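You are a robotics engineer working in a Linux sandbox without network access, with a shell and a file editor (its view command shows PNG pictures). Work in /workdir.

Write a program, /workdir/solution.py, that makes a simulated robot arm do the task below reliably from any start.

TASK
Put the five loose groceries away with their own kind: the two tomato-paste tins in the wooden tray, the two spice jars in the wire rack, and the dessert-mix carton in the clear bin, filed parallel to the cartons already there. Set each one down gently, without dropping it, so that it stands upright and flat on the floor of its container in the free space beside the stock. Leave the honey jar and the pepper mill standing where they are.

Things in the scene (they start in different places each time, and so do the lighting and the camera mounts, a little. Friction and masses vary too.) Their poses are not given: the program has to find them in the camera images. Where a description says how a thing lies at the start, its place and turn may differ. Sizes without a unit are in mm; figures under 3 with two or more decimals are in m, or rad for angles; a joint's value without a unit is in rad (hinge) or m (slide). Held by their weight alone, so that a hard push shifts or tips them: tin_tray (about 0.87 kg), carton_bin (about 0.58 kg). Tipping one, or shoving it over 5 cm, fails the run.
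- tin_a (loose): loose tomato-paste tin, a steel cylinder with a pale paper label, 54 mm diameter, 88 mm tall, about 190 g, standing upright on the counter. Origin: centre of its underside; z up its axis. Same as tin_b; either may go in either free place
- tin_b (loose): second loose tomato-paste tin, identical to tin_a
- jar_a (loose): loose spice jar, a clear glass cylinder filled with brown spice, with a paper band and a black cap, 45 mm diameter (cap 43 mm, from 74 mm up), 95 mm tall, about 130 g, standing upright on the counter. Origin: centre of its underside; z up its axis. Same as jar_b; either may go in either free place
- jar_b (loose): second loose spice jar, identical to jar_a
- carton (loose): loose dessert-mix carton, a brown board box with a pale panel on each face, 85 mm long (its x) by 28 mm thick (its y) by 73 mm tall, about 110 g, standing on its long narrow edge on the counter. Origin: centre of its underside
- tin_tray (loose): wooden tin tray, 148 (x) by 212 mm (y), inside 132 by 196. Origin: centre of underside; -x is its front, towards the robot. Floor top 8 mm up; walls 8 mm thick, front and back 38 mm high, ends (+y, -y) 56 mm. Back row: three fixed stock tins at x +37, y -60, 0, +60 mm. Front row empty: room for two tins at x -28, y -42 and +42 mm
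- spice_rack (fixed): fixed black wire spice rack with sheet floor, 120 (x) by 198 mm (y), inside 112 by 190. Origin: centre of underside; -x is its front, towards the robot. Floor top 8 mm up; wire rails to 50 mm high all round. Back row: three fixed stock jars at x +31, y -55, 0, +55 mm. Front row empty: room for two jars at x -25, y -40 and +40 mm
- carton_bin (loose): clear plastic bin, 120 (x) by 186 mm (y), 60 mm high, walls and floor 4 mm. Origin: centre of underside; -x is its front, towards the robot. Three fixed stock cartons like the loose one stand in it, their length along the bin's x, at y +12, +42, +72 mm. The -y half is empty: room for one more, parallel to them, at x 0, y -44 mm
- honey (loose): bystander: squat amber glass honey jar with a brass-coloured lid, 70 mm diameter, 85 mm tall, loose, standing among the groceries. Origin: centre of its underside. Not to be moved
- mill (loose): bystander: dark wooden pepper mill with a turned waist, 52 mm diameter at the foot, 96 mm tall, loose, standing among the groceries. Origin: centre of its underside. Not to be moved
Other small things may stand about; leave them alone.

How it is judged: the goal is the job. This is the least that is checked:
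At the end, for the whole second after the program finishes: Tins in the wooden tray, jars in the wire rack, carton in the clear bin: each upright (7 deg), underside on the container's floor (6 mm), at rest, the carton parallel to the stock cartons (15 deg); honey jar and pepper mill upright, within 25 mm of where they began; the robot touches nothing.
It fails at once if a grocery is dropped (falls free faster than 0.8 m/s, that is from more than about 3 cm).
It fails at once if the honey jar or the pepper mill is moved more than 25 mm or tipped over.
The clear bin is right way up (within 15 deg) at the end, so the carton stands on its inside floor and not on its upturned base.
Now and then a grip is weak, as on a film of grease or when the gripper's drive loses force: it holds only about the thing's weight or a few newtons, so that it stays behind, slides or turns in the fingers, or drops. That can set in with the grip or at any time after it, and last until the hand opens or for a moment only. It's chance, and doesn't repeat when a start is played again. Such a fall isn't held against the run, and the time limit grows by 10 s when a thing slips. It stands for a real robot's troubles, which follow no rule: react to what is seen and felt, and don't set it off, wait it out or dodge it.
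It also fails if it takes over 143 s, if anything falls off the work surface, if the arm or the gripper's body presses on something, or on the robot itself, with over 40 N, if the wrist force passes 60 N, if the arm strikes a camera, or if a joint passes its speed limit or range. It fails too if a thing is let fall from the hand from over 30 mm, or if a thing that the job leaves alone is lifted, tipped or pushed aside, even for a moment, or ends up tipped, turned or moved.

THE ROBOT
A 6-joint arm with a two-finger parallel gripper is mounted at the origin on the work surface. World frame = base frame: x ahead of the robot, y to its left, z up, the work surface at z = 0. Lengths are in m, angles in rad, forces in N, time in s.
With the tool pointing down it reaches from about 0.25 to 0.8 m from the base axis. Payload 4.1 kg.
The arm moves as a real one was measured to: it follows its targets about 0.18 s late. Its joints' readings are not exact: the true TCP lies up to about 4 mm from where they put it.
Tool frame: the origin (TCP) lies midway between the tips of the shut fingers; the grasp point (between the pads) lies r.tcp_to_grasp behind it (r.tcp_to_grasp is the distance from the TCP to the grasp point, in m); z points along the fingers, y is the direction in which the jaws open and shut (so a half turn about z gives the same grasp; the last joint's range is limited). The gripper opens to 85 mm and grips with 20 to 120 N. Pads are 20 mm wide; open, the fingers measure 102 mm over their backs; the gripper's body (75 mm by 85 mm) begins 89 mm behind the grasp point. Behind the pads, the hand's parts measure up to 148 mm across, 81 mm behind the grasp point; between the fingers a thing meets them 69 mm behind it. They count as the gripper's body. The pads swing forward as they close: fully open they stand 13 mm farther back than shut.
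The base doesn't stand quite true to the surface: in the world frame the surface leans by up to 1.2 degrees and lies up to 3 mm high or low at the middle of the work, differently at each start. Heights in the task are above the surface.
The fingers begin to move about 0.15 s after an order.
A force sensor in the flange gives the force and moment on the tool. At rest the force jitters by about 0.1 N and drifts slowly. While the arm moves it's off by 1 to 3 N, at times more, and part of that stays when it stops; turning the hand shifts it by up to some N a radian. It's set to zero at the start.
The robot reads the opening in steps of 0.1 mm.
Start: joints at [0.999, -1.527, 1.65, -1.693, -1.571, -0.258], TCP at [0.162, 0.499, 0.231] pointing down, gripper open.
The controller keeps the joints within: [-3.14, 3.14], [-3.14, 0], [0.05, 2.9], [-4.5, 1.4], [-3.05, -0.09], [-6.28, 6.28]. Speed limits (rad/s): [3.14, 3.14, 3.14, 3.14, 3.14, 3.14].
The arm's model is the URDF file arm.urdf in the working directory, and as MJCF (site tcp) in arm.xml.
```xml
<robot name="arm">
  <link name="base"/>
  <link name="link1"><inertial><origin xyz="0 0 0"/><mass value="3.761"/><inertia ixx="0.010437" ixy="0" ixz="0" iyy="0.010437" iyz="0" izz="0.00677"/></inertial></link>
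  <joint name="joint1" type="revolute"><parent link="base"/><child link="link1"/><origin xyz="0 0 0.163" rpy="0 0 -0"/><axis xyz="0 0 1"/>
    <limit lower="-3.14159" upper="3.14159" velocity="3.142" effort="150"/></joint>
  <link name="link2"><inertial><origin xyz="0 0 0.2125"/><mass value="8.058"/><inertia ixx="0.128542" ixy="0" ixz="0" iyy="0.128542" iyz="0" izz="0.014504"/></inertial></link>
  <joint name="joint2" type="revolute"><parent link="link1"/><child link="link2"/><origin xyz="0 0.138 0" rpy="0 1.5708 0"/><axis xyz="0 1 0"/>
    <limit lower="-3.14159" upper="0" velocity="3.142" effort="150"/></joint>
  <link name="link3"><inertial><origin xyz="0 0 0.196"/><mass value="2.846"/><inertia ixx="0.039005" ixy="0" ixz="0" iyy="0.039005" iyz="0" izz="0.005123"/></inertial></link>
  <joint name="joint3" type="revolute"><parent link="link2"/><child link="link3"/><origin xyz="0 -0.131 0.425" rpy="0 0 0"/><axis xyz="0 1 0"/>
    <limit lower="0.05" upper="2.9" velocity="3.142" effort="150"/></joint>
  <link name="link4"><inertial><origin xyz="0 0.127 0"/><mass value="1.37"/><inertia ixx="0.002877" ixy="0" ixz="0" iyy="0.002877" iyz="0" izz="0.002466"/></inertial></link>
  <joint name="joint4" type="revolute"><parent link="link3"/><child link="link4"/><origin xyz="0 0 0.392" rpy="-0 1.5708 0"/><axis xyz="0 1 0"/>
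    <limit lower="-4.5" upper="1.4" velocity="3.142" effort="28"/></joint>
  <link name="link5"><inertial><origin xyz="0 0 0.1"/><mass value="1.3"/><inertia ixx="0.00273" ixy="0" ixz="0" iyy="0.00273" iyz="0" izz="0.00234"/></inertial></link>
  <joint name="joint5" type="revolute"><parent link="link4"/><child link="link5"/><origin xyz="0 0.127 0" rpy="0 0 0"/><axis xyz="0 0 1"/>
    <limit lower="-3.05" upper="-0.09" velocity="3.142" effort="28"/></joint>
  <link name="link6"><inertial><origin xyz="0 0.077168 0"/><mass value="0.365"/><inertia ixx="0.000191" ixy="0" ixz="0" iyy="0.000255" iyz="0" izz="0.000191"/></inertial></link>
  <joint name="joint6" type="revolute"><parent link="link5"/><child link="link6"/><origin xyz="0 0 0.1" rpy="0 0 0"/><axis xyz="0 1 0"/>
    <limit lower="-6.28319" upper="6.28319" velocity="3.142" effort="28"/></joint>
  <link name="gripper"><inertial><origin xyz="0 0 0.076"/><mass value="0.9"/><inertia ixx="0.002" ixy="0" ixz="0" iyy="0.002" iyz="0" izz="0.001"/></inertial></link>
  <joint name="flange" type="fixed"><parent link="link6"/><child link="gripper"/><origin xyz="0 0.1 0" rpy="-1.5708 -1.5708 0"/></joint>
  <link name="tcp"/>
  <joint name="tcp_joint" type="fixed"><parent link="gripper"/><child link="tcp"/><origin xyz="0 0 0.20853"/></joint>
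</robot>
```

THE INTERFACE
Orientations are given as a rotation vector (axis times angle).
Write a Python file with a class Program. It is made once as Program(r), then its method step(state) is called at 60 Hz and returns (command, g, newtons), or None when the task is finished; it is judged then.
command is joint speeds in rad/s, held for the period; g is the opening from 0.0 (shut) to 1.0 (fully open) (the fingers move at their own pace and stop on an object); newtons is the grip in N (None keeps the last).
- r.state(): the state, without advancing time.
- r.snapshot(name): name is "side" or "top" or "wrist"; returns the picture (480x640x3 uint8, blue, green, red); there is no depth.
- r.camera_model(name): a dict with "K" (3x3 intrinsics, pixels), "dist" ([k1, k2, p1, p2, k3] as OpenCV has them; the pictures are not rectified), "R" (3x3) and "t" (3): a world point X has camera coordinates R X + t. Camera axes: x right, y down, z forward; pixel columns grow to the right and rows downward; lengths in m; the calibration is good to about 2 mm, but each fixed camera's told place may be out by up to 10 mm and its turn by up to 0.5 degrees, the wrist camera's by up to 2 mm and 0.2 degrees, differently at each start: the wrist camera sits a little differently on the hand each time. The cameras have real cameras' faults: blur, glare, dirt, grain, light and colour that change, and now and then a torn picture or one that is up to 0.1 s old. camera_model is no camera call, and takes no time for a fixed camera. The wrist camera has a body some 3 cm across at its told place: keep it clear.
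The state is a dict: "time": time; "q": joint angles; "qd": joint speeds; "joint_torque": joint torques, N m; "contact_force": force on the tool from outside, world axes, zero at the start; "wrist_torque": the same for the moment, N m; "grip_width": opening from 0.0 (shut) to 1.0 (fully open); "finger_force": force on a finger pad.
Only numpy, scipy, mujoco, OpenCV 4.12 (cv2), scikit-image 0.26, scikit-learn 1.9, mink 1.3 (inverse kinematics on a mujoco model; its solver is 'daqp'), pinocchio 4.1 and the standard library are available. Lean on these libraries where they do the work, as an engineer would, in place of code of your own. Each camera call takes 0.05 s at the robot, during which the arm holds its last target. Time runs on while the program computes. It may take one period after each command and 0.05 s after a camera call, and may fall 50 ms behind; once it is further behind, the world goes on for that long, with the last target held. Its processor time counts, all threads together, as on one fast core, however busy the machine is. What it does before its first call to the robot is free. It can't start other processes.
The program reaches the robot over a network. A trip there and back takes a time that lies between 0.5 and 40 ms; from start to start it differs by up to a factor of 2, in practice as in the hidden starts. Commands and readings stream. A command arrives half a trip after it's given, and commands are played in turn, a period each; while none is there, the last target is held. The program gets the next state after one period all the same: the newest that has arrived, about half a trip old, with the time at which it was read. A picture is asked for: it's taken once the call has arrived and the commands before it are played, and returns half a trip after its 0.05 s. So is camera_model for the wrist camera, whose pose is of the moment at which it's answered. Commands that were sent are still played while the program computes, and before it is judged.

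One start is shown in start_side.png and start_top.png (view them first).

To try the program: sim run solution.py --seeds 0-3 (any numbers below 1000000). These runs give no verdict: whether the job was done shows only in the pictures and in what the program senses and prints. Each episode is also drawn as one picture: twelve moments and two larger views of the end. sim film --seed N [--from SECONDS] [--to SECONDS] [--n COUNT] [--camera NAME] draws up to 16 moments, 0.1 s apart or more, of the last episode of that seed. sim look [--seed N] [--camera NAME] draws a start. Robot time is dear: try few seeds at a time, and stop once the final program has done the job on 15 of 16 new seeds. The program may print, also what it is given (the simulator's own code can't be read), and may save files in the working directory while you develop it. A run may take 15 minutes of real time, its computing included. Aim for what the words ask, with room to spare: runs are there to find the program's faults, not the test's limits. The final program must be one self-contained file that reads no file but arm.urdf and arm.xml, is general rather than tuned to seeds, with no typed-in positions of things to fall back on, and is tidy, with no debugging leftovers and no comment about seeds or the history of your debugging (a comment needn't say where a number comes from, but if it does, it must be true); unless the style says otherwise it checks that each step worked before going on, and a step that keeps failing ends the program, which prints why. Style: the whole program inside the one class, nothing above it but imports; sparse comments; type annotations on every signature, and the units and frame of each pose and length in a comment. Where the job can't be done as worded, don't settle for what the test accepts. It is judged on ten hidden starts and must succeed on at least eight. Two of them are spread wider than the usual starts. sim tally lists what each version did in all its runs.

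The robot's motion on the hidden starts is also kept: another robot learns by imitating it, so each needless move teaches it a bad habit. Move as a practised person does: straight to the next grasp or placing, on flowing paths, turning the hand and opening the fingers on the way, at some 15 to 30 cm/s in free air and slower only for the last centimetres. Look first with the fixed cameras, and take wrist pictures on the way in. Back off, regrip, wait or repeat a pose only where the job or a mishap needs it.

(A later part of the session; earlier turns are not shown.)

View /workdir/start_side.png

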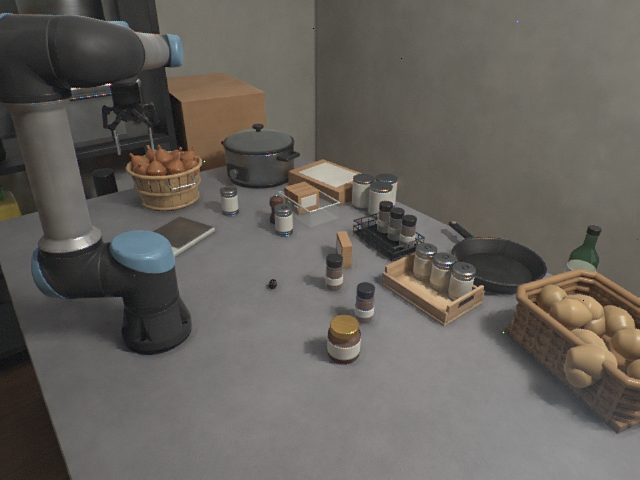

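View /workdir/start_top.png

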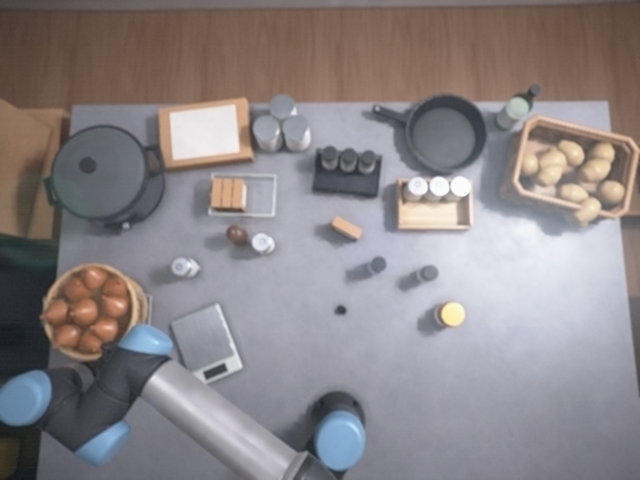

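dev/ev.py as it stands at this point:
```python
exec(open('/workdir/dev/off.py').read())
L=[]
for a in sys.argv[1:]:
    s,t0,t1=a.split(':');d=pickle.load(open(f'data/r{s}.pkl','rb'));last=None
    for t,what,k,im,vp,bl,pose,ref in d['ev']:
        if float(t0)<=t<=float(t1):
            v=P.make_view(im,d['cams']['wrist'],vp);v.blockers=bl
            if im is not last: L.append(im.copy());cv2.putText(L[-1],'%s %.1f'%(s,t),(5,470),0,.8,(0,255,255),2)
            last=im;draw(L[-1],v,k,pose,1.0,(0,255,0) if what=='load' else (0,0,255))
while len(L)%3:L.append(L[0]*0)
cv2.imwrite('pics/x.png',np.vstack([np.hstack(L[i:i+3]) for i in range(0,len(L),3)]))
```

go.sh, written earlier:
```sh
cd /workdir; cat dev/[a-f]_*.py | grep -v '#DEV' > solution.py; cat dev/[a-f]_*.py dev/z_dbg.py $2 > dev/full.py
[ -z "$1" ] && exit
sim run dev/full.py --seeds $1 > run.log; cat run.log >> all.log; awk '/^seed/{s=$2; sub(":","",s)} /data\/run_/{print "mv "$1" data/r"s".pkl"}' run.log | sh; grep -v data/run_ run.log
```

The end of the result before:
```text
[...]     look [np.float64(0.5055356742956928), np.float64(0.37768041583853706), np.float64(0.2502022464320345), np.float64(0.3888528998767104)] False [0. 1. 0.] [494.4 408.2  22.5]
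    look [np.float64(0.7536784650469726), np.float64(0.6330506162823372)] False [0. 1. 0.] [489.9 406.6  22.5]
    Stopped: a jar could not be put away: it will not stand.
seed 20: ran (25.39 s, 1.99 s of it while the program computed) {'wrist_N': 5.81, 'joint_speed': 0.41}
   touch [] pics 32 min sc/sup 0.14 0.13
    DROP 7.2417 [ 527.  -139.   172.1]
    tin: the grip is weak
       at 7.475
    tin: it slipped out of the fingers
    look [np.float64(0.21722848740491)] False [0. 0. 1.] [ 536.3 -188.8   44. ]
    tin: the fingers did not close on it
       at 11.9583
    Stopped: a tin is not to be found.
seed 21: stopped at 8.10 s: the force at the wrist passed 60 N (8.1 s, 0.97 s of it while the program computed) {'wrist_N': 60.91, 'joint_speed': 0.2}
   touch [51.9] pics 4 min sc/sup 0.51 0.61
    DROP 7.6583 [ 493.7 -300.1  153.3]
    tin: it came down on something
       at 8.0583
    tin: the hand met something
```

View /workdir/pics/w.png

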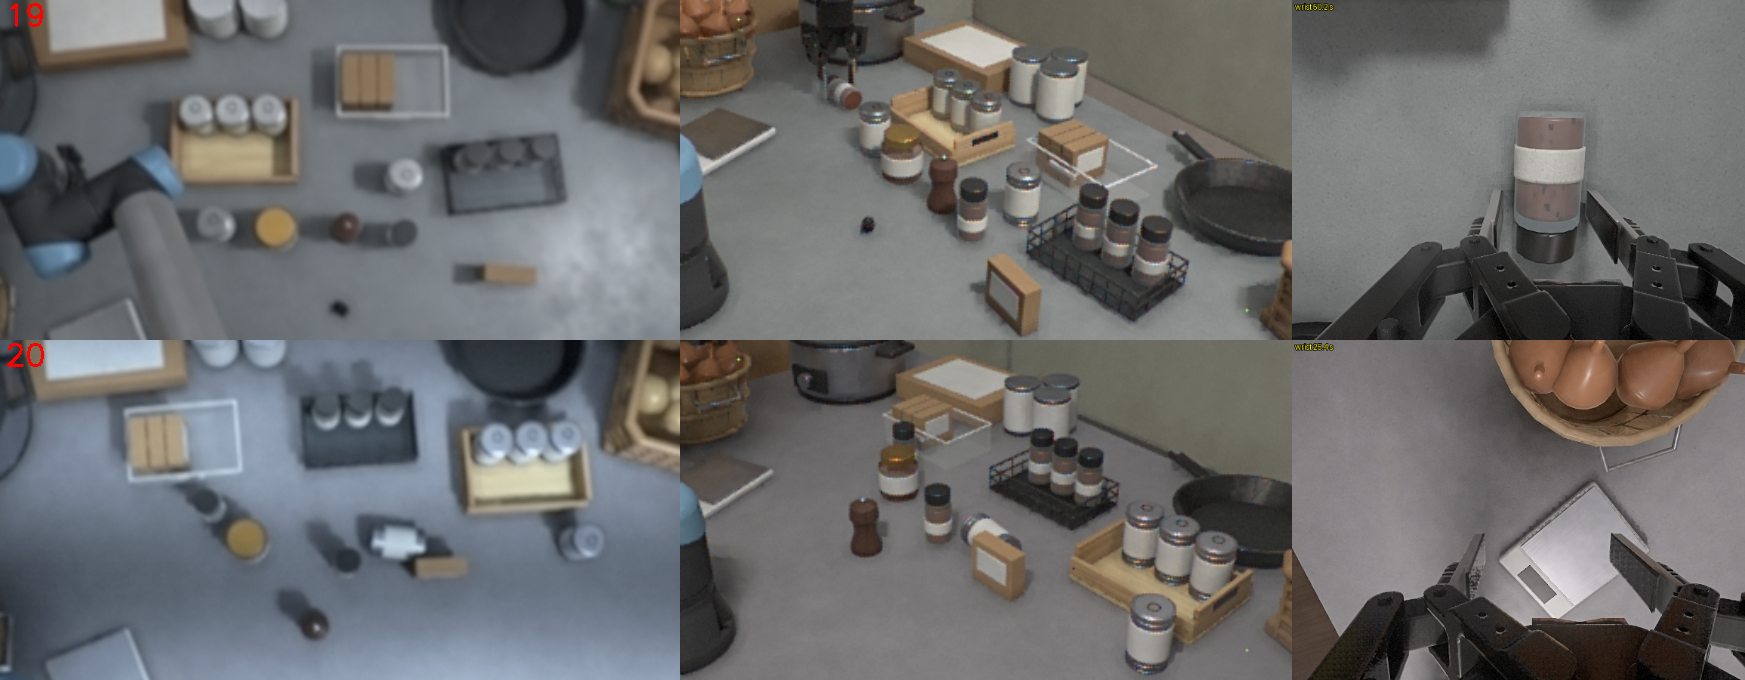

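```bash
cd /workdir; awk '/^seed 18:/,/^seed 19:/' run.log; awk '/^seed 20:/,/^seed 18 dr/' run.log;  python3 dev/ev.py 20:8:22 19:6:9.5; sim film --seed 18 --from 5.8 --to 8.8 --n 12 --camera wrist;  sim film --seed 21 --from 7.4 --to 8.1 --n 8 --camera wrist
```

View /workdir/pics/x.png

```text
seed 18: stopped at 8.82 s: the force at the wrist passed 60 N (8.82 s, 1.28 s of it while the program computed)
  peaks (forces smoothed over 0.04 s; joint_speed as a share of its limit): {'wrist_N': 63.11, 'joint_speed': 0.2}
  printed:
    2.89 measure jar [-4.6  0.6 -1.1] [0. 0. 0.] z -1.1 sc 0.76 sup 0.77
    3.11 measure jar [0.3 1.5 2.9] [0. 0. 0.] z 2.4 sc 0.78 sup 0.72
    4.54 grip jar w 43.2 ff 25.4  [-0.   0.   3.7] [ 0.1 -0.7 -0.2]
    DROP 5.825 [514.3 327.3 178.5]
    jar: the grip is weak
       at 6.0583
    jar: it slipped out of the fingers
    7.42 measure jar [  3.5 -10.2   0.1] [0. 0. 0.] z 3.7 sc 0.11 sup 0.29
    7.46 measure jar [28.9 30.7 -2.6] [ 0.   0.  -4.6] z 1.1 sc 0.32 sup 0.92
    7.49 measure jar [ 74.4 -94.3  -4. ] [ 0.   0.  -4.6] z -0.4 sc 0.33 sup 0.38
    7.53 measure jar [139.2 -79.7  -3.9] [ 0.   0.  -4.6] z -0.2 sc 0.23 sup 0.43
    7.56 measure jar [131.7 190.9  20. ] [89.9 -5.4 -5.4] z 23.6 sc 0.26 sup 0.51
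    7.59 measure jar [122.5  33.3  17.8] [ 66.7 -73.1 -73.1] z 21.4 sc 0.28 sup 0.63
    7.62 measure jar [125.9  20.9  16.4] [89.9 -4.5 -4.5] z 20.0 sc 0.24 sup 0.60
    look [np.float64(0.29317896585075226)] True [0. 0. 1.] [575.  301.   51.1]
    8.22 measure jar [-1.9 -1.9  0.2] [0. 0. 0.] z 3.9 sc 0.27 sup 0.82
    jar: the hand met something
       at 8.7833
seed 19: ran (50.2 s, 2.35 s of it while the program computed)
seed 20: ran (25.39 s, 1.99 s of it while the program computed)
  peaks (forces smoothed over 0.04 s; joint_speed as a share of its limit): {'wrist_N': 5.81, 'joint_speed': 0.41}
  printed:
    2.67 measure tin [-0.8 12.   0.5] [0. 0. 0.] z 0.5 sc 0.71 sup 0.75
    2.91 measure tin [ 1.  -0.9 -0.3] [0. 0. 0.] z -0.2 sc 0.82 sup 0.90
    4.36 grip tin w 52.6 ff 25.8  [ 0.1 -0.2  4.1] [-0.1  0.3  0.1]
    DROP 7.2417 [ 527.  -139.   172.1]
    tin: the grip is weak
       at 7.475
    tin: it slipped out of the fingers
    8.82 measure tin [-8.4 12.4  0.6] [ 0.  0. -0.] z 0.6 sc 0.29 sup 0.62
    8.85 measure tin [-77.6 214.8   0.1] [ 0.   0.  -2.2] z 0.1 sc 0.41 sup 0.47
    8.88 measure tin [-25.7  71.4   0.2] [ 0.   0.  -2.2] z 0.3 sc 0.40 sup 0.40
    8.92 measure tin [-111.3  -42.2   -0.7] [ 0.   0.  -2.2] z -0.7 sc 0.21 sup 0.39
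    8.95 measure tin [-172.8  -54.5   26.9] [65.8 74.5 74.5] z 26.9 sc 0.20 sup 0.33
    8.98 measure tin [ 58.6 145.8  28. ] [68.2 70.9 70.9] z 28.0 sc 0.30 sup 0.32
    9.02 measure tin [-34.8 133.8  29.4] [89.8 -6.2 -6.2] z 29.4 sc 0.35 sup 0.69
    look [np.float64(0.21722848740491)] False [0. 0. 1.] [ 536.3 -188.8   44. ]
    10.07 measure tin [ -4.1 -11.5   1.3] [ 0.  0. -0.] z 1.3 sc 0.31 sup 0.48
    10.43 measure tin [ 0.6 -2.   1.4] [ 0.  0. -0.] z 1.4 sc 0.28 sup 0.45
    11.96 grip tin w 0.6 ff 0.0  [-0.1 -0.  -0. ] [-0.1  0.3  0.1]
    tin: the fingers did not close on it
       at 11.9583
    13.74 measure tin [-1.6 11.4  0.6] [ 0.  0. -0.] z 0.6 sc 0.29 sup 0.46
    13.78 measure tin [-46.6  77.1  -1. ] [ 0.   0.  -2.2] z -1.0 sc 0.33 sup 0.47
    13.81 measure tin [-192.   -66.5   -0.6] [ 0.   0.  -2.2] z -0.6 sc 0.17 sup 0.20
    13.84 measure tin [181.3  15.2   0.8] [ 0.   0.  -2.2] z 0.8 sc 0.23 sup 0.50
    13.88 measure tin [59.8 74.8 28.3] [68.3 70.8 70.8] z 28.3 sc 0.30 sup 0.53
    13.91 measure tin [ 69.9 124.3  24.5] [66.8 73.  73. ] z 24.5 sc 0.36 sup 0.40
    13.94 measure tin [-46.3  62.3  26.7] [  9.7 122.6 122.6] z 26.7 sc 0.23 sup 0.42
    19.19 measure tin [-6.3 11.9 -0.7] [0. 0. 0.] z -0.7 sc 0.19 sup 0.53
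    19.23 measure tin [  46.  -136.4   -0.3] [0. 0. 0.] z -0.3 sc 0.14 sup 0.34
    19.26 measure tin [63.6 51.5 -1.4] [0. 0. 0.] z -1.4 sc 0.30 sup 0.58
    19.29 measure tin [ 156.3 -112.6    0.2] [0. 0. 0.] z 0.2 sc 0.16 sup 0.32
    19.32 measure tin [111.6 -49.   27.1] [87.1 26.8 26.8] z 27.1 sc 0.14 sup 0.30
    19.36 measure tin [ 138.7 -106.7   27. ] [84.5 36.6 36.6] z 27.0 sc 0.18 sup 0.35
    19.39 measure tin [  14.7 -167.3   27.1] [73.8 61.7 61.7] z 27.1 sc 0.20 sup 0.13
    22.31 measure tin [-7.3  3.5  0.2] [0. 0. 0.] z 0.2 sc 0.20 sup 0.54
    22.34 measure tin [  39.3 -116.9   -0.3] [0. 0. 0.] z -0.3 sc 0.15 sup 0.29
    22.38 measure tin [65.1 51.4  0.1] [0. 0. 0.] z 0.1 sc 0.27 sup 0.52
    22.41 measure tin [ 157.4 -116.    -0.2] [0. 0. 0.] z -0.2 sc 0.15 sup 0.29
    22.44 measure tin [  14.1 -166.7   26.8] [72.8 63.4 63.4] z 26.8 sc 0.20 sup 0.20
    22.48 measure tin [ 151.9 -116.6   27.7] [85.1 34.6 34.6] z 27.7 sc 0.19 sup 0.29
    22.51 measure tin [113.2 -49.6  26.3] [86.7 28.4 28.4] z 26.3 sc 0.15 sup 0.27
    Stopped: a tin is not to be found.
    data/run_1799223086687959201.pkl
seed 21: stopped at 8.10 s: the force at the wrist passed 60 N (8.1 s, 0.97 s of it while the program computed)
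  peaks (forces smoothed over 0.04 s; joint_speed as a share of its limit): {'wrist_N': 60.91, 'joint_speed': 0.2}
  printed:
    2.95 measure tin [-11.9  -5.6  -0.8] [0. 0. 0.] z -0.8 sc 0.59 sup 0.80
    3.23 measure tin [-0.4  0.4  1. ] [0. 0. 0.] z 0.8 sc 0.54 sup 0.76
    4.63 grip tin w 52.7 ff 25.5  [-0.4  0.4  5.1] [ 0.2 -0.3 -0.1]
    7.32 load tin [-0.2 -0.1  5.7] [-0.   1.6  0. ] z 135.8 sc 0.62 sup 0.00
    7.35 measure tray [ 5.7  0.6 -0.4] [ 0.   0.  -0.5] z -0.5 sc 0.51 sup 0.61
    7.58 load tin [-0.3 -0.1  5.6] [-0.   1.6 -0. ] z 130.3 sc 0.72 sup 0.00
    7.61 measure tray [ 0.6  2.7 -1.9] [ 0.  0. -0.] z -2.3 sc 0.62 sup 0.73
    DROP 7.6583 [ 493.7 -300.1  153.3]
    8.06 touch tin w 56.5 ff 24.0 51.93371708584079 [ 1.7  2.1 20.7] [-0.1  2.9 -0.9]
    tin: it came down on something
       at 8.0583
    tin: the hand met something
seed 18 drawn, picture: /workdir/pics/film_73_18.png
picture: /workdir/pics/part_1_18.png
picture: /workdir/pics/part_2_21.png
```

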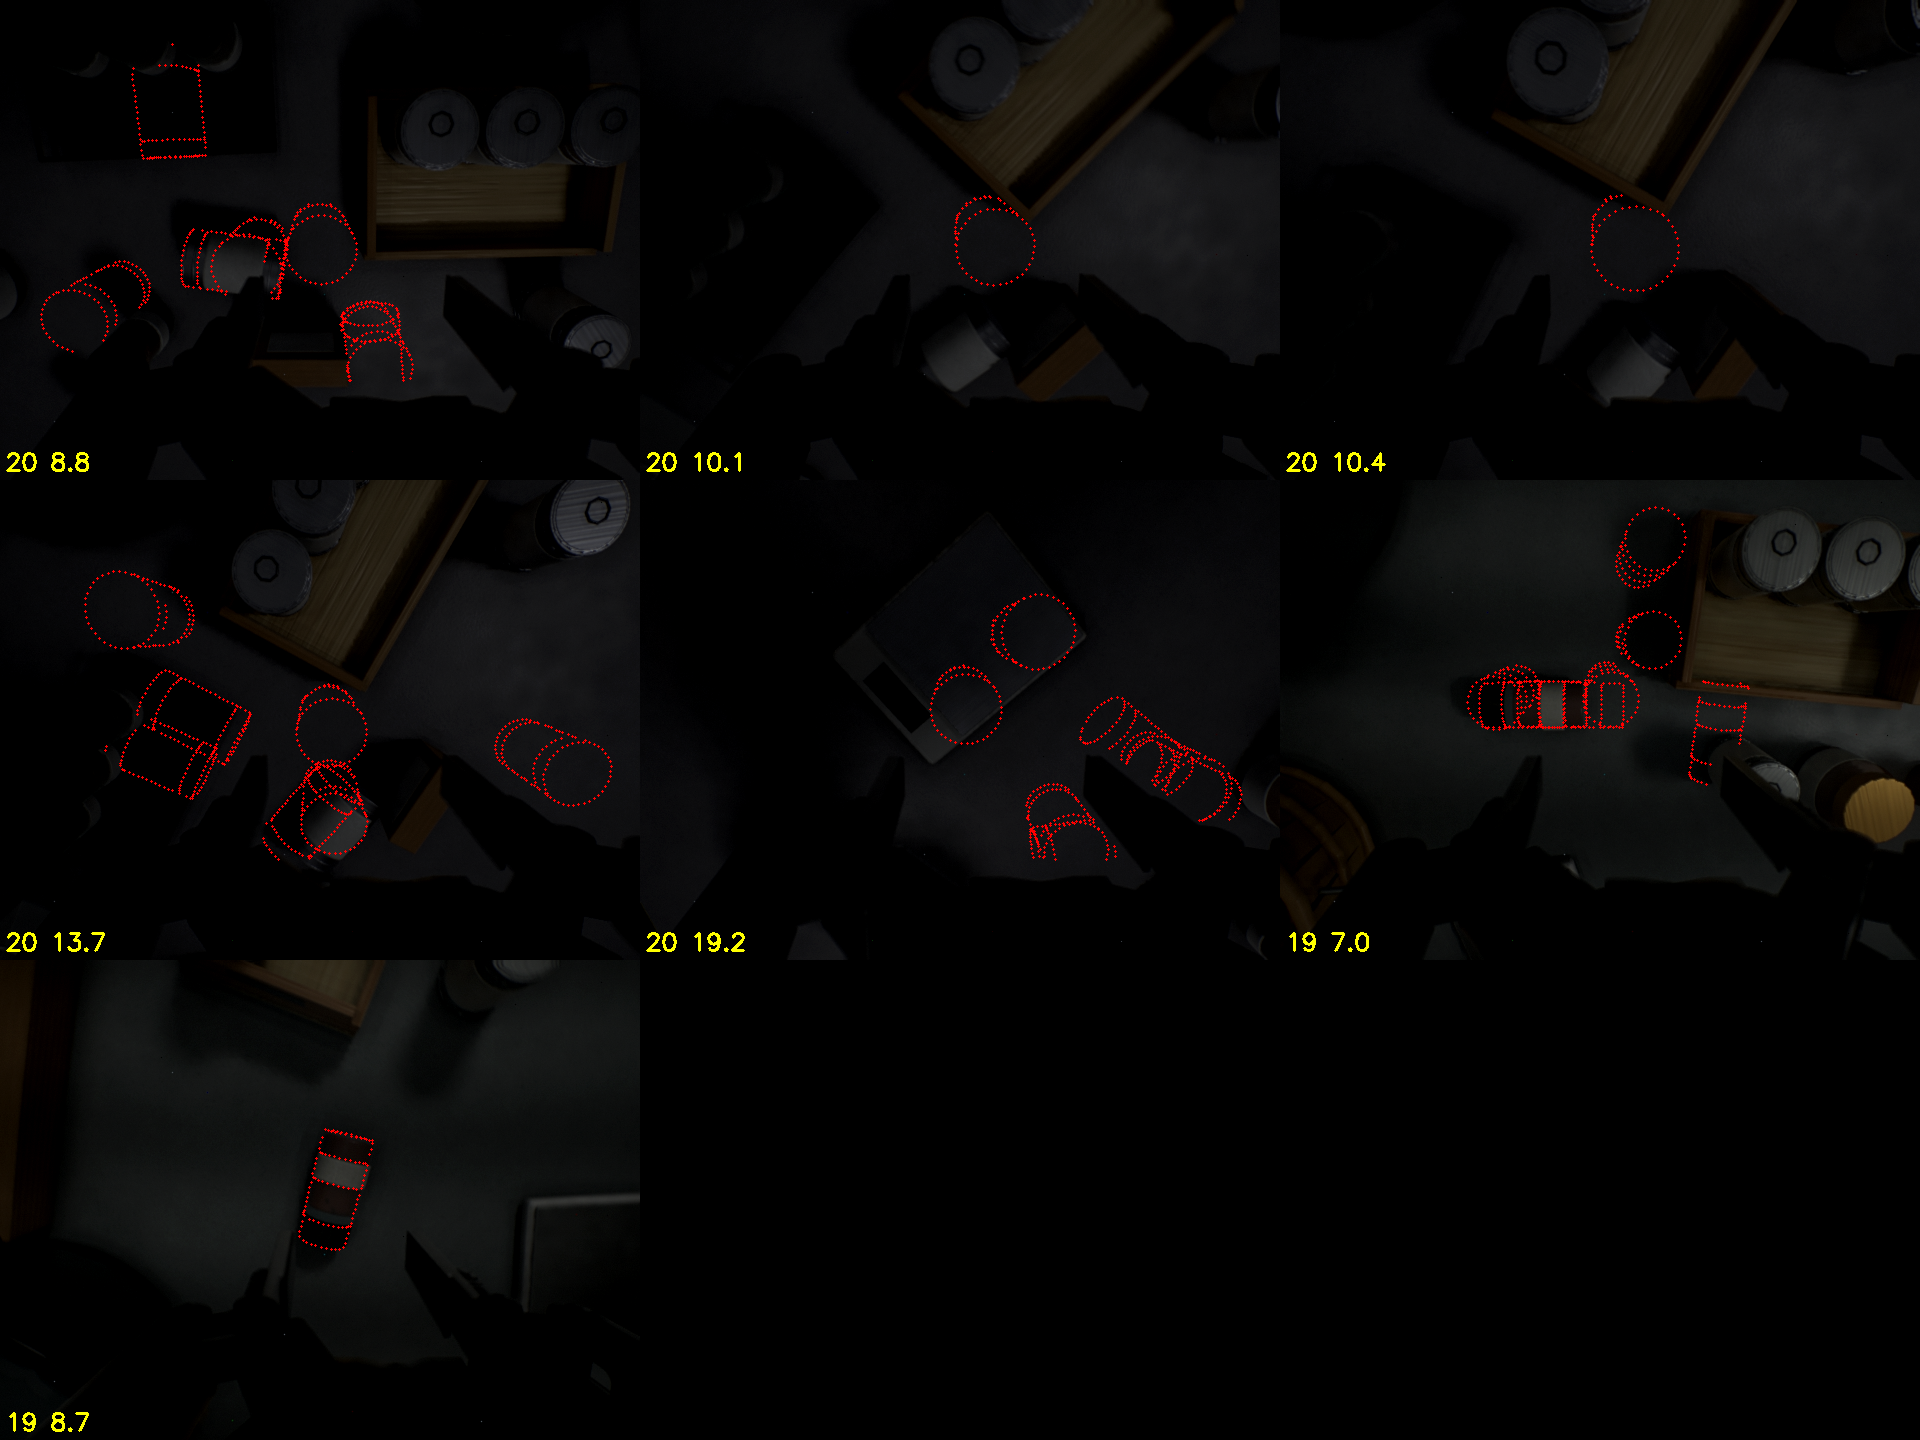

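View /workdir/pics/part_1_18.png

View /workdir/pics/part_2_21.png

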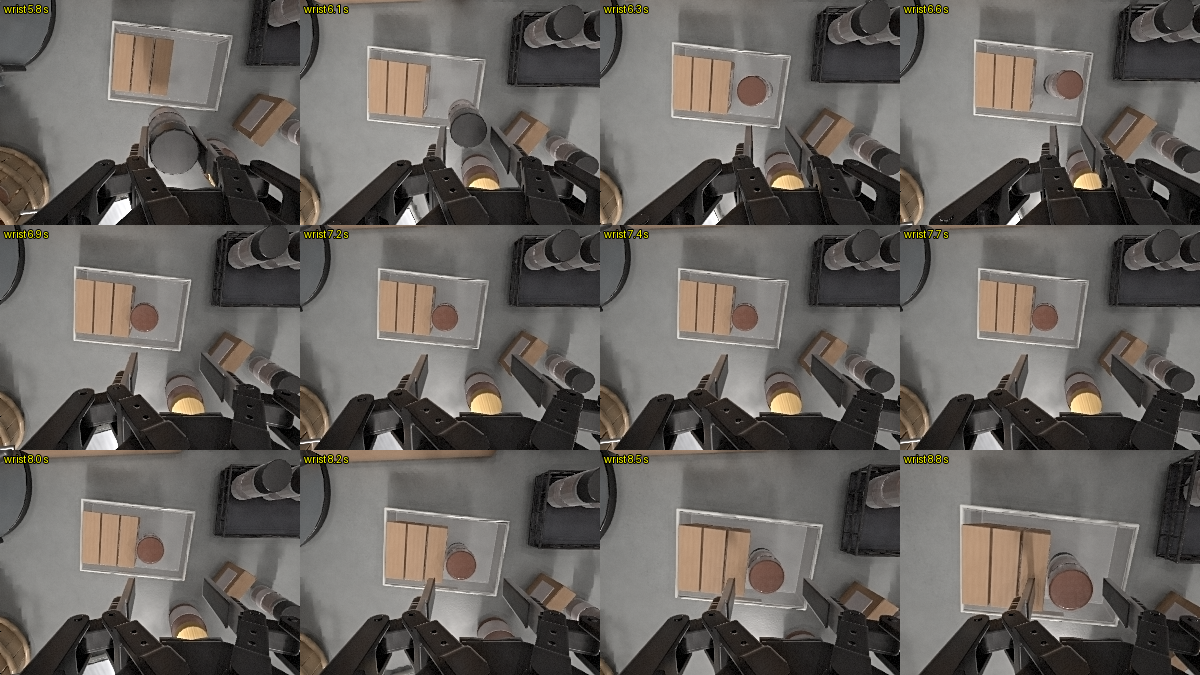

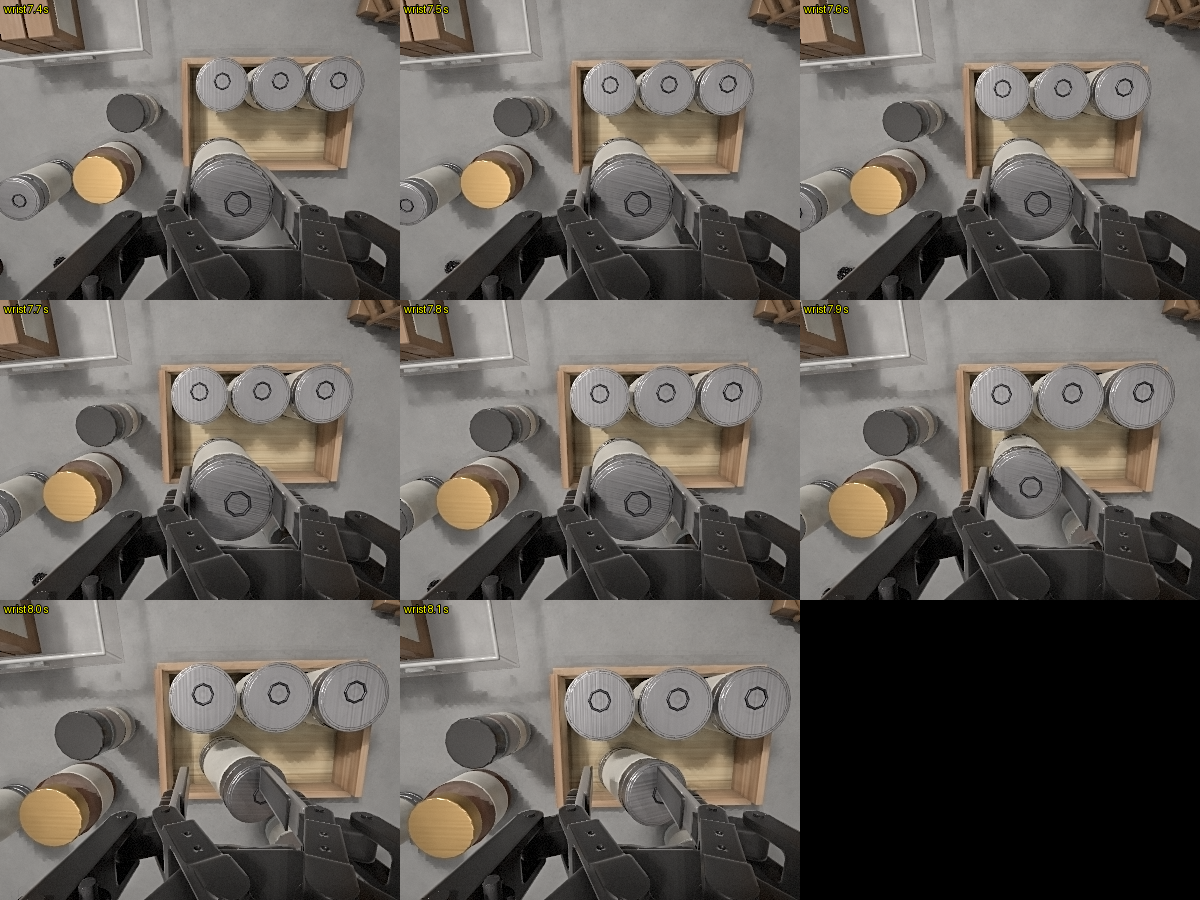

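```bash
cd /workdir; sh dev/go.sh; wc -l solution.py; cat dev/go.sh; sed -n 1,420p solution.py
```

```bash
cd /workdir; cat dev/d_motion.py
```

```bash
cd /workdir; cat dev/e_task.py
```

```bash
cd /workdir; cat dev/h_drop.py dev/z_dbg.py dev/sum.py dev/t11.py; sim tally | tail -30
```

```text
1079 solution.py
cd /workdir; cat dev/[a-f]_*.py | grep -v '#DEV' > solution.py; cat dev/[a-f]_*.py dev/z_dbg.py $2 > dev/full.py
[ -z "$1" ] && exit
sim run dev/full.py --seeds $1 > run.log; cat run.log >> all.log; awk '/^seed/{s=$2; sub(":","",s)} /data\/run_/{print "mv "$1" data/r"s".pkl"}' run.log | sh; grep -v data/run_ run.log
from __future__ import annotations

from collections import deque
from collections.abc import Callable, Generator, Sequence
from itertools import islice, permutations, product
from math import dist
from types import SimpleNamespace
from typing import Any

import cv2
import mink
import mujoco
import numpy as np
from scipy.ndimage import maximum_filter
from scipy.spatial import Delaunay
from scipy.spatial.transform import Rotation
from skimage.feature import peak_local_max


class Program:
    """Puts the loose groceries away: finds them with the fixed cameras, fits their outlines in
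    wrist pictures on the way in, and sets each one down by feel.

    Lengths are in m, angles in rad, forces in N and times in s, unless a comment says otherwise.
    A pose is a 4x4 transform into the world (base) frame, and points are in that frame, unless a
    comment names another. A thing's own frame is at the centre of its underside, z up.
    """

    class Thing(SimpleNamespace):
        """kind; pose (world frame, m); exact (seen from the wrist); lost; toppled; slot (container frame, m)."""

    class View(SimpleNamespace):
        """image (log intensity); K (pixels); dist; pose of the camera (world frame, m)."""

    class Failure(Exception):
        """A step that cannot be completed."""

    class Mishap(Exception):
        """A step that went wrong and may be tried again."""

    HOME = {"tin": "tray", "jar": "rack", "carton": "bin"}
    COUNT = {"tray": 1, "rack": 1, "bin": 1, "honey": 1, "mill": 1, "carton": 1, "tin": 2, "jar": 2}
    # Extent along x, y, z of the thing's own frame, m.
    SIZE = {"tin": (0.054, 0.054, 0.088), "jar": (0.045, 0.045, 0.095), "carton": (0.085, 0.028, 0.073),
            "honey": (0.070, 0.070, 0.085), "mill": (0.052, 0.052, 0.096), "tray": (0.148, 0.212, 0.096),
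            "rack": (0.120, 0.198, 0.103), "bin": (0.120, 0.186, 0.077)}
    # Free places on the container's floor, container frame, m.
    SLOTS = {"tray": ((-0.028, 0.042, 0.008), (-0.028, -0.042, 0.008)),
             "rack": ((-0.024, 0.040, 0.008), (-0.024, -0.040, 0.008)),
             "bin": ((0.0, -0.044, 0.004),)}
    # Ranges of log brightness and of log red/blue, both relative to the counter.
    COLOURS = {"wood": (-0.5, 2.0, 0.27, 2.0), "brass": (-0.3, 2.0, 0.42, 3.0), "walnut": (-3.0, -0.4, 0.17, 2.0),
               "black": (-3.0, -0.4, -0.1, 0.04), "steel": (0.0, 2.0, -0.1, 0.02),
               "paper": (0.0, 2.0, 0.02, 0.12), "spice": (-0.6, -0.25, 0.07, 0.2)}
    DIRECTIONS = 8  # edge directions that are told apart
    CLUTTER = DIRECTIONS + len(COLOURS)  # the cue for anything that is not bare counter
    SEARCH = (0.18, 0.86, -0.60, 0.60)  # x and y range within reach ahead of the arm, world frame, m
    CELL = 0.004  # search grid step, m

    PERIOD = 1 / 60
    PICTURE_AGE = 0.062  # s by which a picture precedes the state read right after it
    OPENING = 0.085  # m between the open pads
    GRIP = 25.0
    DEPTH = 0.046  # m from a thing's top down to the TCP in a grasp
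    CLEAR = 0.130  # m above the counter at which a load's underside passes over everything
    CRUISE, LIFT, DESCENT, CREEP = 0.27, 0.22, 0.16, 0.014  # m/s
    TURN = 1.3  # rad/s
    LEAD = 0.08  # s of the arm's lag that the commands make up for
    RAMP = 0.45  # s in which one stroke blends into the next

    def __init__(self, r: Any) -> None:
        cv2.setNumThreads(1)
        self.r = r
        self.models = self.build_models()
        x0, x1, y0, y1 = self.SEARCH
        self.grid = np.stack(np.broadcast_arrays(np.arange(x0, x1, self.CELL)[:, None], np.arange(y0, y1, self.CELL), 0.0), -1)
        arm = mujoco.MjModel.from_xml_path("arm.xml")
        self.commanded, self.measured = mink.Configuration(arm), mink.Configuration(arm)
        self.task = mink.FrameTask("tcp", "site", position_cost=1.0, orientation_cost=0.3)
        self.limits = [mink.ConfigurationLimit(arm), mink.VelocityLimit(arm, {f"joint{i}": 2.4 for i in range(1, 7)})]

        self.state = r.state()
        self.history = deque([self.state], maxlen=40)
        self.commanded.update(self.state["q"])
        self.tool = self.forward(self.state["q"])
        self.cameras = {name: r.camera_model(name) for name in ("top", "side", "wrist")}
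        self.mount = np.linalg.inv(self.tool) @ self.camera_pose(self.cameras["wrist"])  # tool frame, m

        # An aim is the TCP's x, y, z (world frame, m) and the hand's yaw and pitch from straight down (rad).
        self.goal = np.r_[self.tool[:3, 3], np.arctan2(self.tool[1, 0], self.tool[0, 0]), 0.0]
        self.aim, self.start = self.goal.copy(), self.goal.copy()
        self.strokes: list[tuple[float, float, float, np.ndarray]] = []
        self.clock = self.queue_end = 0.0
        self.jaws = self.OPENING  # ordered opening, m
        self.things: list[Program.Thing] = []
        self.held: Program.Thing | None = None
        self.firm = False  # the grip has its full force
        self.slid = False  # the held thing may have moved between the pads
        self.sag = 0.0  # how far it was seen to slide down, m
        self.in_hand = np.eye(4)  # pose of the held thing, tool frame, m
        self.plane = np.zeros(3)  # the counter's slopes along x and y, and its height at x = 0.5, y = 0 (m)
        self.heights: dict[tuple, np.ndarray] = {}
        self.survey_errors: list[np.ndarray] = []  # wrist camera less fixed cameras, world x and y, m
        self.bare = np.zeros((0, 3))  # places on the counter that the top camera saw free, world frame, m
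        self.job = self.run()

    def step(self, state: dict) -> tuple[np.ndarray, float, float] | None:
        self.state, self.tool = state, self.forward(state["q"])
        self.history.append(state)
        try:
            next(self.job)
        except StopIteration:
            return None
        except self.Failure as failure:
            print(f"Stopped: {failure}.")
            return None
        return self.advance(), float(np.clip(self.jaws / self.OPENING, 0, 1)), self.GRIP

    # ---- Geometry

    @staticmethod
    def pose(position: Sequence[float], yaw: float = 0.0, pitch: float = 0.0, roll: float = 0.0) -> np.ndarray:
        pose = np.eye(4)
        pose[:3, :3] = Rotation.from_euler("ZYX", [yaw, pitch, roll]).as_matrix()
        pose[:3, 3] = position
        return pose

    @staticmethod
    def apply(pose: np.ndarray, points: np.ndarray | Sequence[float]) -> np.ndarray:
        return np.asarray(points) @ pose[:3, :3].T + pose[:3, 3]

    @staticmethod
    def heading(pose: np.ndarray) -> float:
        return float(np.arctan2(-pose[0, 1], pose[1, 1]))

    @staticmethod
    def wrap(angle: float, period: float = 2 * np.pi) -> float:
        return (angle + period / 2) % period - period / 2

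    @staticmethod
    def around(reach: float, step: float) -> np.ndarray:
        """A square grid of level offsets (world frame, m)."""
        steps = np.arange(-reach, reach + step / 2, step)
        return np.stack(np.broadcast_arrays(steps[:, None], steps, 0.0), -1)

    def middle(self, thing: Thing) -> np.ndarray:
        return self.apply(thing.pose, (0, 0, self.SIZE[thing.kind][2] / 2))

    def gaps(self, points: np.ndarray, thing: Thing) -> np.ndarray:
        """Distances (m) from world points to a thing."""
        local = self.apply(np.linalg.inv(thing.pose), np.atleast_2d(points))[:, None]
        bulk = self.models[thing.kind].bulk
        offset = abs(local[..., :2] - bulk[:, 1:3])
        to_round = np.linalg.norm(offset, axis=2) - bulk[:, 3]
        to_box = np.linalg.norm(np.maximum(offset - bulk[:, 3:5], 0), axis=2)
        to_box += (bulk[:, 5] == bulk[:, 6]) * np.maximum((bulk[:, 3:5] - offset).min(2), 0)  # a rim is hollow
        above = np.maximum(np.maximum(local[..., 2] - bulk[:, 6], -local[..., 2]), 0)
        return np.hypot(np.maximum(np.where(bulk[:, 0] > 0, to_round, to_box), 0), above).min(1)

    def gap(self, points: np.ndarray, thing: Thing) -> float:
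        return float(self.gaps(points, thing).min())

    def covers(self, thing: Thing, point: np.ndarray, margin: float = 0.0) -> bool:
        """Whether a world point is over a standing thing's footprint, grown by a margin (m)."""
        offset = abs((point[:3] - thing.pose[:3, 3]) @ thing.pose[:3, :2])
        half = np.array(self.SIZE[thing.kind][:2]) / 2 + margin
        return bool(np.hypot(*offset) < half[0] if half[0] == half[1] else (offset < half).all())

    def square(self, kind: str, pose: np.ndarray, direction: Sequence[float], within: float = np.pi) -> np.ndarray:
        """Turns a pose about its middle so that its nearest axis, if within an angle, lies along a direction."""
        along = direction @ pose[:3, :3]
        axis = abs(along).argmax()
        turn = Rotation.align_vectors([direction], [np.sign(along[axis]) * pose[:3, axis]])[0]
        if turn.magnitude() > within:
            return pose
        squared = pose.copy()
        squared[:3, :3] = turn.as_matrix() @ pose[:3, :3]
        squared[:3, 3] += (pose[:3, 2] - squared[:3, 2]) * self.SIZE[kind][2] / 2
        return squared

    def build_models(self) -> dict[str, SimpleNamespace]:
        # A part is (round, x, y, half x, half y, bottom, top, colour), thing's frame, mm.
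        def turned(*bands: tuple) -> list[tuple]:
            return [(1, 0, 0, radius, radius, low, high, colour) for radius, low, high, colour in bands]

        def stock(parts: list[tuple], x: float, ys: Sequence[float], z: float) -> list[tuple]:
            return [(p[0], x, y, p[3], p[4], p[5] + z, p[6] + z, p[7]) for y in ys for p in parts]

        def rim(x: float, y: float, z: float) -> list[tuple]:
            return [(0, 0, 0, x + edge, y + edge, z, z, None) for edge in (-1.7, 1.7)]

        tin = turned((27.4, 0, 14, "steel"), (27.3, 14, 72, "paper"), (27.7, 72, 88, "steel"))
        jar = turned((21.3, 0, 19, "spice"), (21.7, 19, 41, "paper"), (21.3, 41, 75, "spice"), (20.8, 75, 95, "black"))
        carton = [(0, 0, 0, 42.5, 14, 0, 73, "wood"), (0, 0, 0, 31, 14.5, 18, 55, "paper")]
        tray = [(0, 0, 0, 66, 98, 0, 8, "wood")]
        for side in (-1, 1):
            tray += [(0, 70 * side, 0, 4, 106, 0, 38, "wood"), (0, 0, 102 * side, 66, 4, 0, 56, "wood")]
        parts = {"tin": tin, "jar": jar, "carton": carton,
                 "honey": turned((35, 0, 14, "walnut"), (35, 14, 46, "paper"), (35, 46, 66, "wood"), (31, 70, 85, "brass")),
                 "mill": turned((26, 0, 30, "walnut"), (19, 30, 62, "walnut"), (23, 62, 84, "walnut")),
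                 "tray": tray + stock(tin, 37, (-60, 0, 60), 8),
                 "rack": [(0, 0, 0, 60, 99, 4, 8, "black")] + rim(58, 97, 49) + stock(jar, 31, (-55, 0, 55), 8),
                 "bin": rim(60, 93, 60) + stock(carton, 0, (12, 42, 72), 4)}
        return {kind: self.sample_parts(kind, own) for kind, own in parts.items()}

    def sample_parts(self, kind: str, parts: list[tuple]) -> SimpleNamespace:
        """Turns parts (mm) into solids, edge points and coloured surface spots (thing's frame, m)."""
        edges, tangents, spots, colours, flanks = [], [], [], [], []
        spacing = 9.0 if kind in self.SLOTS else 4.5

        def shares(length: float, gap: float) -> np.ndarray:
            count = max(1, round(length / gap))
            return (np.arange(count) + 0.5) / count

        for is_round, x, y, hx, hy, low, high, colour in parts:
            centre, half = np.array([x, y, (low + high) / 2]), np.array([hx, hy, (high - low) / 2])
            if is_round:
                for angle, z in product(2 * np.pi * shares(2 * np.pi * hx, spacing), (high,) if low > 8 else (low, high)):
                    edges.append((x + hx * np.cos(angle), y + hx * np.sin(angle), z))
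                    tangents.append((-np.sin(angle), np.cos(angle), 0))
                flanks += [(x, y, low + s * (high - low), hx) for s in shares(high - low, spacing)]
                rings = [(hx, low + s * (high - low)) for s in shares(high - low, 2.5 * spacing)]
                for radius, z in rings + [(0.7 * hx, high), (0.4 * hx, high)]:
                    for angle in 2 * np.pi * shares(2 * np.pi * radius, 2.5 * spacing):
                        way = np.array([np.cos(angle), np.sin(angle), 0])
                        spots.append(((x, y, z) + radius * way, way if z < high else (0, 0, 1)))
            else:
                for axis, unit in enumerate(np.eye(3)):
                    for a, b, s in product((-1, 1), (-1, 1), shares(2 * half[axis], spacing) if half[axis] else ()):
                        edges.append(centre + half * np.roll([2 * s - 1, a, b], axis))
                        tangents.append(unit)
                    across = [2 * shares(2 * half[(axis + k) % 3], 3 * spacing) - 1 for k in (1, 2)]
                    if colour:
                        spots += [(centre + half * np.roll(at, axis), at[0] * unit) for at in product((-1, 1), *across)]
            if colour:
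                colours += [self.DIRECTIONS + list(self.COLOURS).index(colour)] * (len(spots) - len(colours))
        hx, hy, _ = 500 * np.array(self.SIZE[kind])
        for angle in 2 * np.pi * shares(20, 1):
            way = np.array([np.cos(angle), np.sin(angle), 0])
            spots.append((way * (hx + 20, hy + 20, 0) / (1 if hx == hy else abs(way).max()) + (0, 0, 40), (0, 0, 1)))
            colours.append(self.CLUTTER)
        spots, facing = np.array(spots).swapaxes(0, 1)
        edges, unique = np.unique(np.round(edges, 2), axis=0, return_index=True)
        return SimpleNamespace(solids=np.array([p[:7] for p in parts if p[7]]) / 1000,
                               bulk=np.array([p[:7] for p in parts]) / 1000,
                               edges=edges / 1000, tangents=np.array(tangents)[unique], flanks=np.array(flanks) / 1000,
                               spots=spots / 1000, facing=facing, colours=np.array(colours))

    @staticmethod
    def hidden(points: np.ndarray, eye: np.ndarray, solids: np.ndarray, grow: float) -> np.ndarray:
        """Which points the solids, grown by a margin, hide from the eye (all in one frame, m)."""
        centre = np.c_[solids[:, 1:3], solids[:, 5:7].mean(1)]
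        half = (np.c_[solids[:, 3:5], (solids[:, 6] - solids[:, 5]) / 2] + grow).T[:, :, None]
        start = points.T[:, None] - centre.T[:, :, None]
        ray = (eye - points + 1e-9).T[:, None]
        near = np.maximum((-start / ray - half / abs(ray)).max(0), 0)
        far = np.minimum((-start / ray + half / abs(ray)).min(0), 1)
        closest = np.clip(-(start[:2] * ray[:2]).sum(0) / (ray[:2] ** 2).sum(0), near, far)
        inside = ((start[:2] + closest * ray[:2]) ** 2).sum(0) < half[0] ** 2
        return ((near < far) & (inside | (solids[:, :1] == 0))).any(0)

    def outline(self, kind: str, eye: np.ndarray) -> tuple[np.ndarray, np.ndarray]:
        """Edge points and tangents that show from the eye (thing's frame, m)."""
        model = self.models[kind]
        points, tangents = model.edges, model.tangents
        if len(model.flanks):
            axis, radius = model.flanks[:, :3], model.flanks[:, 3]
            to_eye = (eye - axis)[:, :2]
            spread = np.arccos(radius / np.maximum(np.linalg.norm(to_eye, axis=1), radius))
            for side in (-1, 1):
                angle = np.arctan2(to_eye[:, 1], to_eye[:, 0]) + side * spread
                points = np.r_[points, axis + radius[:, None] * np.c_[np.cos(angle), np.sin(angle), 0 * angle]]
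                tangents = np.r_[tangents, np.tile([0, 0, 1], (len(axis), 1))]
        shown = np.flatnonzero(~self.hidden(points, eye, model.solids, -0.0003))
        # Of points that fall together in the picture, only the nearest counts.
        shown = shown[np.argsort(-points[shown] @ eye)]
        sight = (points[shown] - eye) @ np.linalg.svd(eye[None])[2].T
        cells = np.floor(sight[:, 1:] / sight[:, :1] * abs(sight[0, 0]) / 0.003) @ (1, 1000)
        shown = shown[np.unique(cells, return_index=True)[1]]
        return points[shown], tangents[shown]

    # ---- Vision

    @staticmethod
    def camera_pose(camera: dict) -> np.ndarray:
        return np.linalg.inv(np.r_[np.c_[camera["R"], camera["t"]], [[0, 0, 0, 1]]])

    def make_view(self, image: np.ndarray, camera: dict, pose: np.ndarray | None = None) -> View:
        smooth = cv2.GaussianBlur(image.astype(np.float32), (5, 5), 0.7)
        return self.View(image=cv2.log(smooth + float(2 + 0.09 * np.median(image[::8, ::8]))), K=np.array(camera["K"]), dist=np.array(camera["dist"]),
                         pose=self.camera_pose(camera) if pose is None else pose, blockers=[])

    @staticmethod
    def project(view: View, points: np.ndarray) -> np.ndarray:
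        """World points (m) to pixels; spares the Jacobian that makes cv2.projectPoints slow."""
        local = (points - view.pose[:3, 3]) @ view.pose[:3, :3]
        x, y = np.clip(local[:, :2].T / np.maximum(local[:, 2], 0.01), -1.0, 1.0)
        k1, k2, p1, p2, k3 = view.dist
        r2 = x * x + y * y
        scale = 1 + r2 * (k1 + r2 * (k2 + r2 * k3)) + 2 * (p1 * y + p2 * x)
        return np.stack([x * scale + p2 * r2, y * scale + p1 * r2], 1) * view.K.diagonal()[:2] + view.K[:2, 2]

    def project_edges(self, view: View, pose: np.ndarray, points: np.ndarray,
                      tangents: np.ndarray) -> tuple[np.ndarray, np.ndarray]:
        pixels = self.project(view, self.apply(pose, points))
        along = self.project(view, self.apply(pose, points + 1e-4 * tangents)) - pixels
        return pixels, along[:, ::-1] * (1, -1) / (np.linalg.norm(along, axis=1, keepdims=True) + 1e-12)

    def unblocked(self, view: View, points: np.ndarray) -> np.ndarray:
        pixels = self.project(view, points)
        clear = ((pixels > 4) & (pixels < np.array(view.image.shape[1::-1]) - 5)).all(1)
        for pose, solids in view.blockers:
            inverse = np.linalg.inv(pose)
            clear &= ~self.hidden(self.apply(inverse, points), self.apply(inverse, view.pose[:3, 3]), solids, 0.001)
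        return clear

    def add_cues(self, view: View, shrink: int = 1) -> View:
        """Adds one map (at most 1) for each edge direction and each colour."""
        image = cv2.resize(view.image, None, fx=1 / shrink, fy=1 / shrink, interpolation=cv2.INTER_AREA)
        dx, dy = cv2.Scharr(image, -1, 1, 0, scale=1 / 32), cv2.Scharr(image, -1, 0, 1, scale=1 / 32)
        mean = np.full((1, 3), 1 / 3)
        xx, xy, yy = (cv2.transform(a * b, mean) for a, b in ((dx, dx), (dx, dy), (dy, dy)))
        energy = xx + yy + 1e-9
        floor = 0.015 ** 2 + 3 * float(np.median(energy[::4, ::4]))
        strength = energy / (0.4 * energy + 0.9 * cv2.GaussianBlur(energy, (0, 0), 2.0) + floor)
        cosine, sine = (xx - yy) / (2 * energy), xy / energy
        cues = [strength * (1.2 * np.square(np.square(0.5 + cosine * np.cos(a) + sine * np.sin(a))) - 0.2)
                for a in np.linspace(0, 2 * np.pi, self.DIRECTIONS, endpoint=False, dtype=np.float32)]
        light, warmth = cv2.transform(image, mean), cv2.blur(image[..., 2] - image[..., 0], (3, 3))
        coarse = cv2.resize(light * 44, (80, 60), interpolation=cv2.INTER_AREA).astype(np.uint8)
        light = light - cv2.resize(cv2.medianBlur(coarse, 19).astype(np.float32) / 44, light.shape[::-1])
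        counter = self.grid[::4, ::4].reshape(-1, 3)
        column, row = (self.project(view, counter[self.unblocked(view, counter)]) // shrink).astype(int).T
        warmth -= np.median(warmth[row, column] if len(row) > 100 else warmth)
        for dark, bright, cool, warm in self.COLOURS.values():
            miss = np.square(light - np.clip(light, dark, bright)) + 15 * np.square(warmth - np.clip(warmth, cool, warm))
            cues.append(np.exp(-15 * np.minimum(miss, 1)))
        cues.append(np.clip(np.maximum(warmth / 0.1 - 0.7, -light / 0.25 - 1.6), 0, 1))
        view.cues, view.shrink = np.array(cues), shrink
        return view

    def template(self, view: View, kind: str, pose: np.ndarray,
                 eye: np.ndarray) -> tuple[np.ndarray, np.ndarray, np.ndarray, np.ndarray]:
        """World points (m) at which the thing should show, each with its cue, its group
        (edge, colour or clutter) and its weight in that group."""
        model, eye = self.models[kind], self.apply(np.linalg.inv(pose), eye)
        points, tangents = self.outline(kind, eye)
        normals = self.project_edges(view, pose, points, tangents)[1]
        directions = np.rint(np.arctan2(normals[:, 1], normals[:, 0]) / np.pi * self.DIRECTIONS) % self.DIRECTIONS
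        shown = model.facing @ eye > 0.55 * np.linalg.norm(eye)
        shown[shown] = ~self.hidden(model.spots[shown], eye, model.solids, -0.0003)
        if view.pose[2, 3] < 1.0:  # the bare ring round a thing shows only from high above
            shown &= model.colours != self.CLUTTER
        points = self.apply(pose, np.r_[points, model.spots[shown]])
        clear = self.unblocked(view, points)
        cues = np.r_[directions.astype(int), model.colours[shown]][clear]
        groups = np.digitize(cues, (self.DIRECTIONS, self.CLUTTER))
        return points[clear], cues, groups, 1 / np.maximum(np.bincount(groups, minlength=3), (20, 5, 5))[groups]

    def search(self, view: View, kind: str, turns: Sequence[np.ndarray], count: int,
               known: Sequence[Thing]) -> list[np.ndarray]:
        """The likeliest poses on the counter in a view from above, trying each pose of turns about the origin."""
        planes, maps, pad, (rows, columns) = {}, {}, 40, self.grid.shape[:2]
        below, bare = view.pose[:3, 3] * (1, 1, 0), self.View(**{**vars(view), "blockers": []})
        scores = np.zeros((len(turns), rows, columns), np.float32)
        for score, turn in zip(scores, turns):
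            points, cues, groups, weights = self.template(bare, kind, self.pose(below) @ turn, below + (0, 0, 0.5))
            weights *= np.array([0.7, 0.3, -0.4])[groups]
            cells = np.rint((points - below) / (self.CELL, self.CELL, 0.008)).astype(int) + (pad, pad, 0)
            for (i, j, level), cue, weight in zip(cells.tolist(), cues.tolist(), weights.tolist()):
                if level not in planes:
                    pixels = self.project(view, self.grid.reshape(-1, 3) + (0, 0, 0.008 * level))
                    planes[level] = ((pixels + 0.5) / view.shrink - 0.5).astype(np.float32).reshape(rows, columns, 2)
                if (level, cue) not in maps:
                    maps[level, cue] = np.pad(cv2.remap(view.cues[cue], planes[level], None, cv2.INTER_LINEAR), pad)
                cv2.scaleAdd(maps[level, cue][i:i + rows, j:j + columns], weight, score, score)
        peaks = peak_local_max(scores.max(0), 6, threshold_abs=0.1, num_peaks=100, exclude_border=False)
        free = ((i, j) for i, j in peaks if not any(self.covers(thing, self.grid[i, j], 0.012) for thing in known))
        return [self.pose(self.grid[i, j]) @ turns[scores[:, i, j].argmax()] for i, j in islice(free, count)]

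    def match(self, view: View, kind: str, pose: np.ndarray, shifts: np.ndarray, by_colour: float = 0.6) -> np.ndarray:
        """How well the thing matches the picture at each of a grid of small shifts (world frame, m)."""
        points, cues, groups, weights = self.template(view, kind, pose, view.pose[:3, 3])
        if len(points) < 10:
            return np.zeros(shifts.shape[:2])
        centre = points.mean(0, keepdims=True)
        moves = self.project(view, centre + shifts.reshape(-1, 3)) - self.project(view, centre)
        _, rows, columns = view.cues.shape
        moves = np.rint(moves / view.shrink).astype(int) @ (1, columns)
        cells = np.rint((self.project(view, points) + 0.5) / view.shrink - 0.5).astype(int) @ (1, columns)
        values = view.cues.take((cues * rows * columns + cells)[:, None] + moves, mode="clip")
        edges, colour, clutter = ((groups == np.arange(3)[:, None]) * weights).astype(np.float32) @ values
        return (np.maximum(edges + 0.1, 0) * (1 - by_colour * (1 - colour)) * (1 - 0.9 * clutter)).reshape(shifts.shape[:2])

    def explain(self, view: View, thing: Thing) -> None:
        """Mutes the part of the picture that a thing fills, so that nothing else is found in it."""
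        hull = cv2.convexHull(np.rint(self.project(view, self.apply(thing.pose, self.models[thing.kind].edges))).astype(np.int32))
        mask = cv2.fillConvexPoly(np.zeros(view.image.shape[:2], np.uint8), hull, 1)
        row, column = np.nonzero(cv2.dilate(mask, None))
        view.cues[:, row, column] *= 0.8
        view.blockers.append((thing.pose, self.models[thing.kind].solids))

    def fit(self, view: View, kind: str, pose: np.ndarray, spread: Sequence[float],
            reaches: Sequence[int] = (6, 4, 3, 2)) -> tuple[np.ndarray, float]:
        """Fits the outline to the picture's edges; returns the pose and the share of the outline found.

        spread: how far the pose may be out along (m) and about (rad) the world axes; reaches: pixels.
        """
        moved, spread, support = np.zeros(6), np.array(spread), 0.0
        points, tangents = self.outline(kind, self.apply(np.linalg.inv(pose), view.pose[:3, 3]))
        clear = self.unblocked(view, self.apply(pose, points))
        points, tangents = points[clear], tangents[clear]
        if len(points) < 15:
            return pose, support
        for reach in reaches:
            pixels, normals = self.project_edges(view, pose, points, tangents)
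            steps = np.arange(-reach - 1, reach + 1.01, 0.25)
            lines = (pixels[:, None] + steps[:, None] * normals[:, None]).astype(np.float32)
            aside = (normals[:, None, ::-1] * (1, -1)).astype(np.float32)
            profile = sum(cv2.remap(view.image, lines + k * aside, None, cv2.INTER_CUBIC, borderMode=cv2.BORDER_REPLICATE)
```

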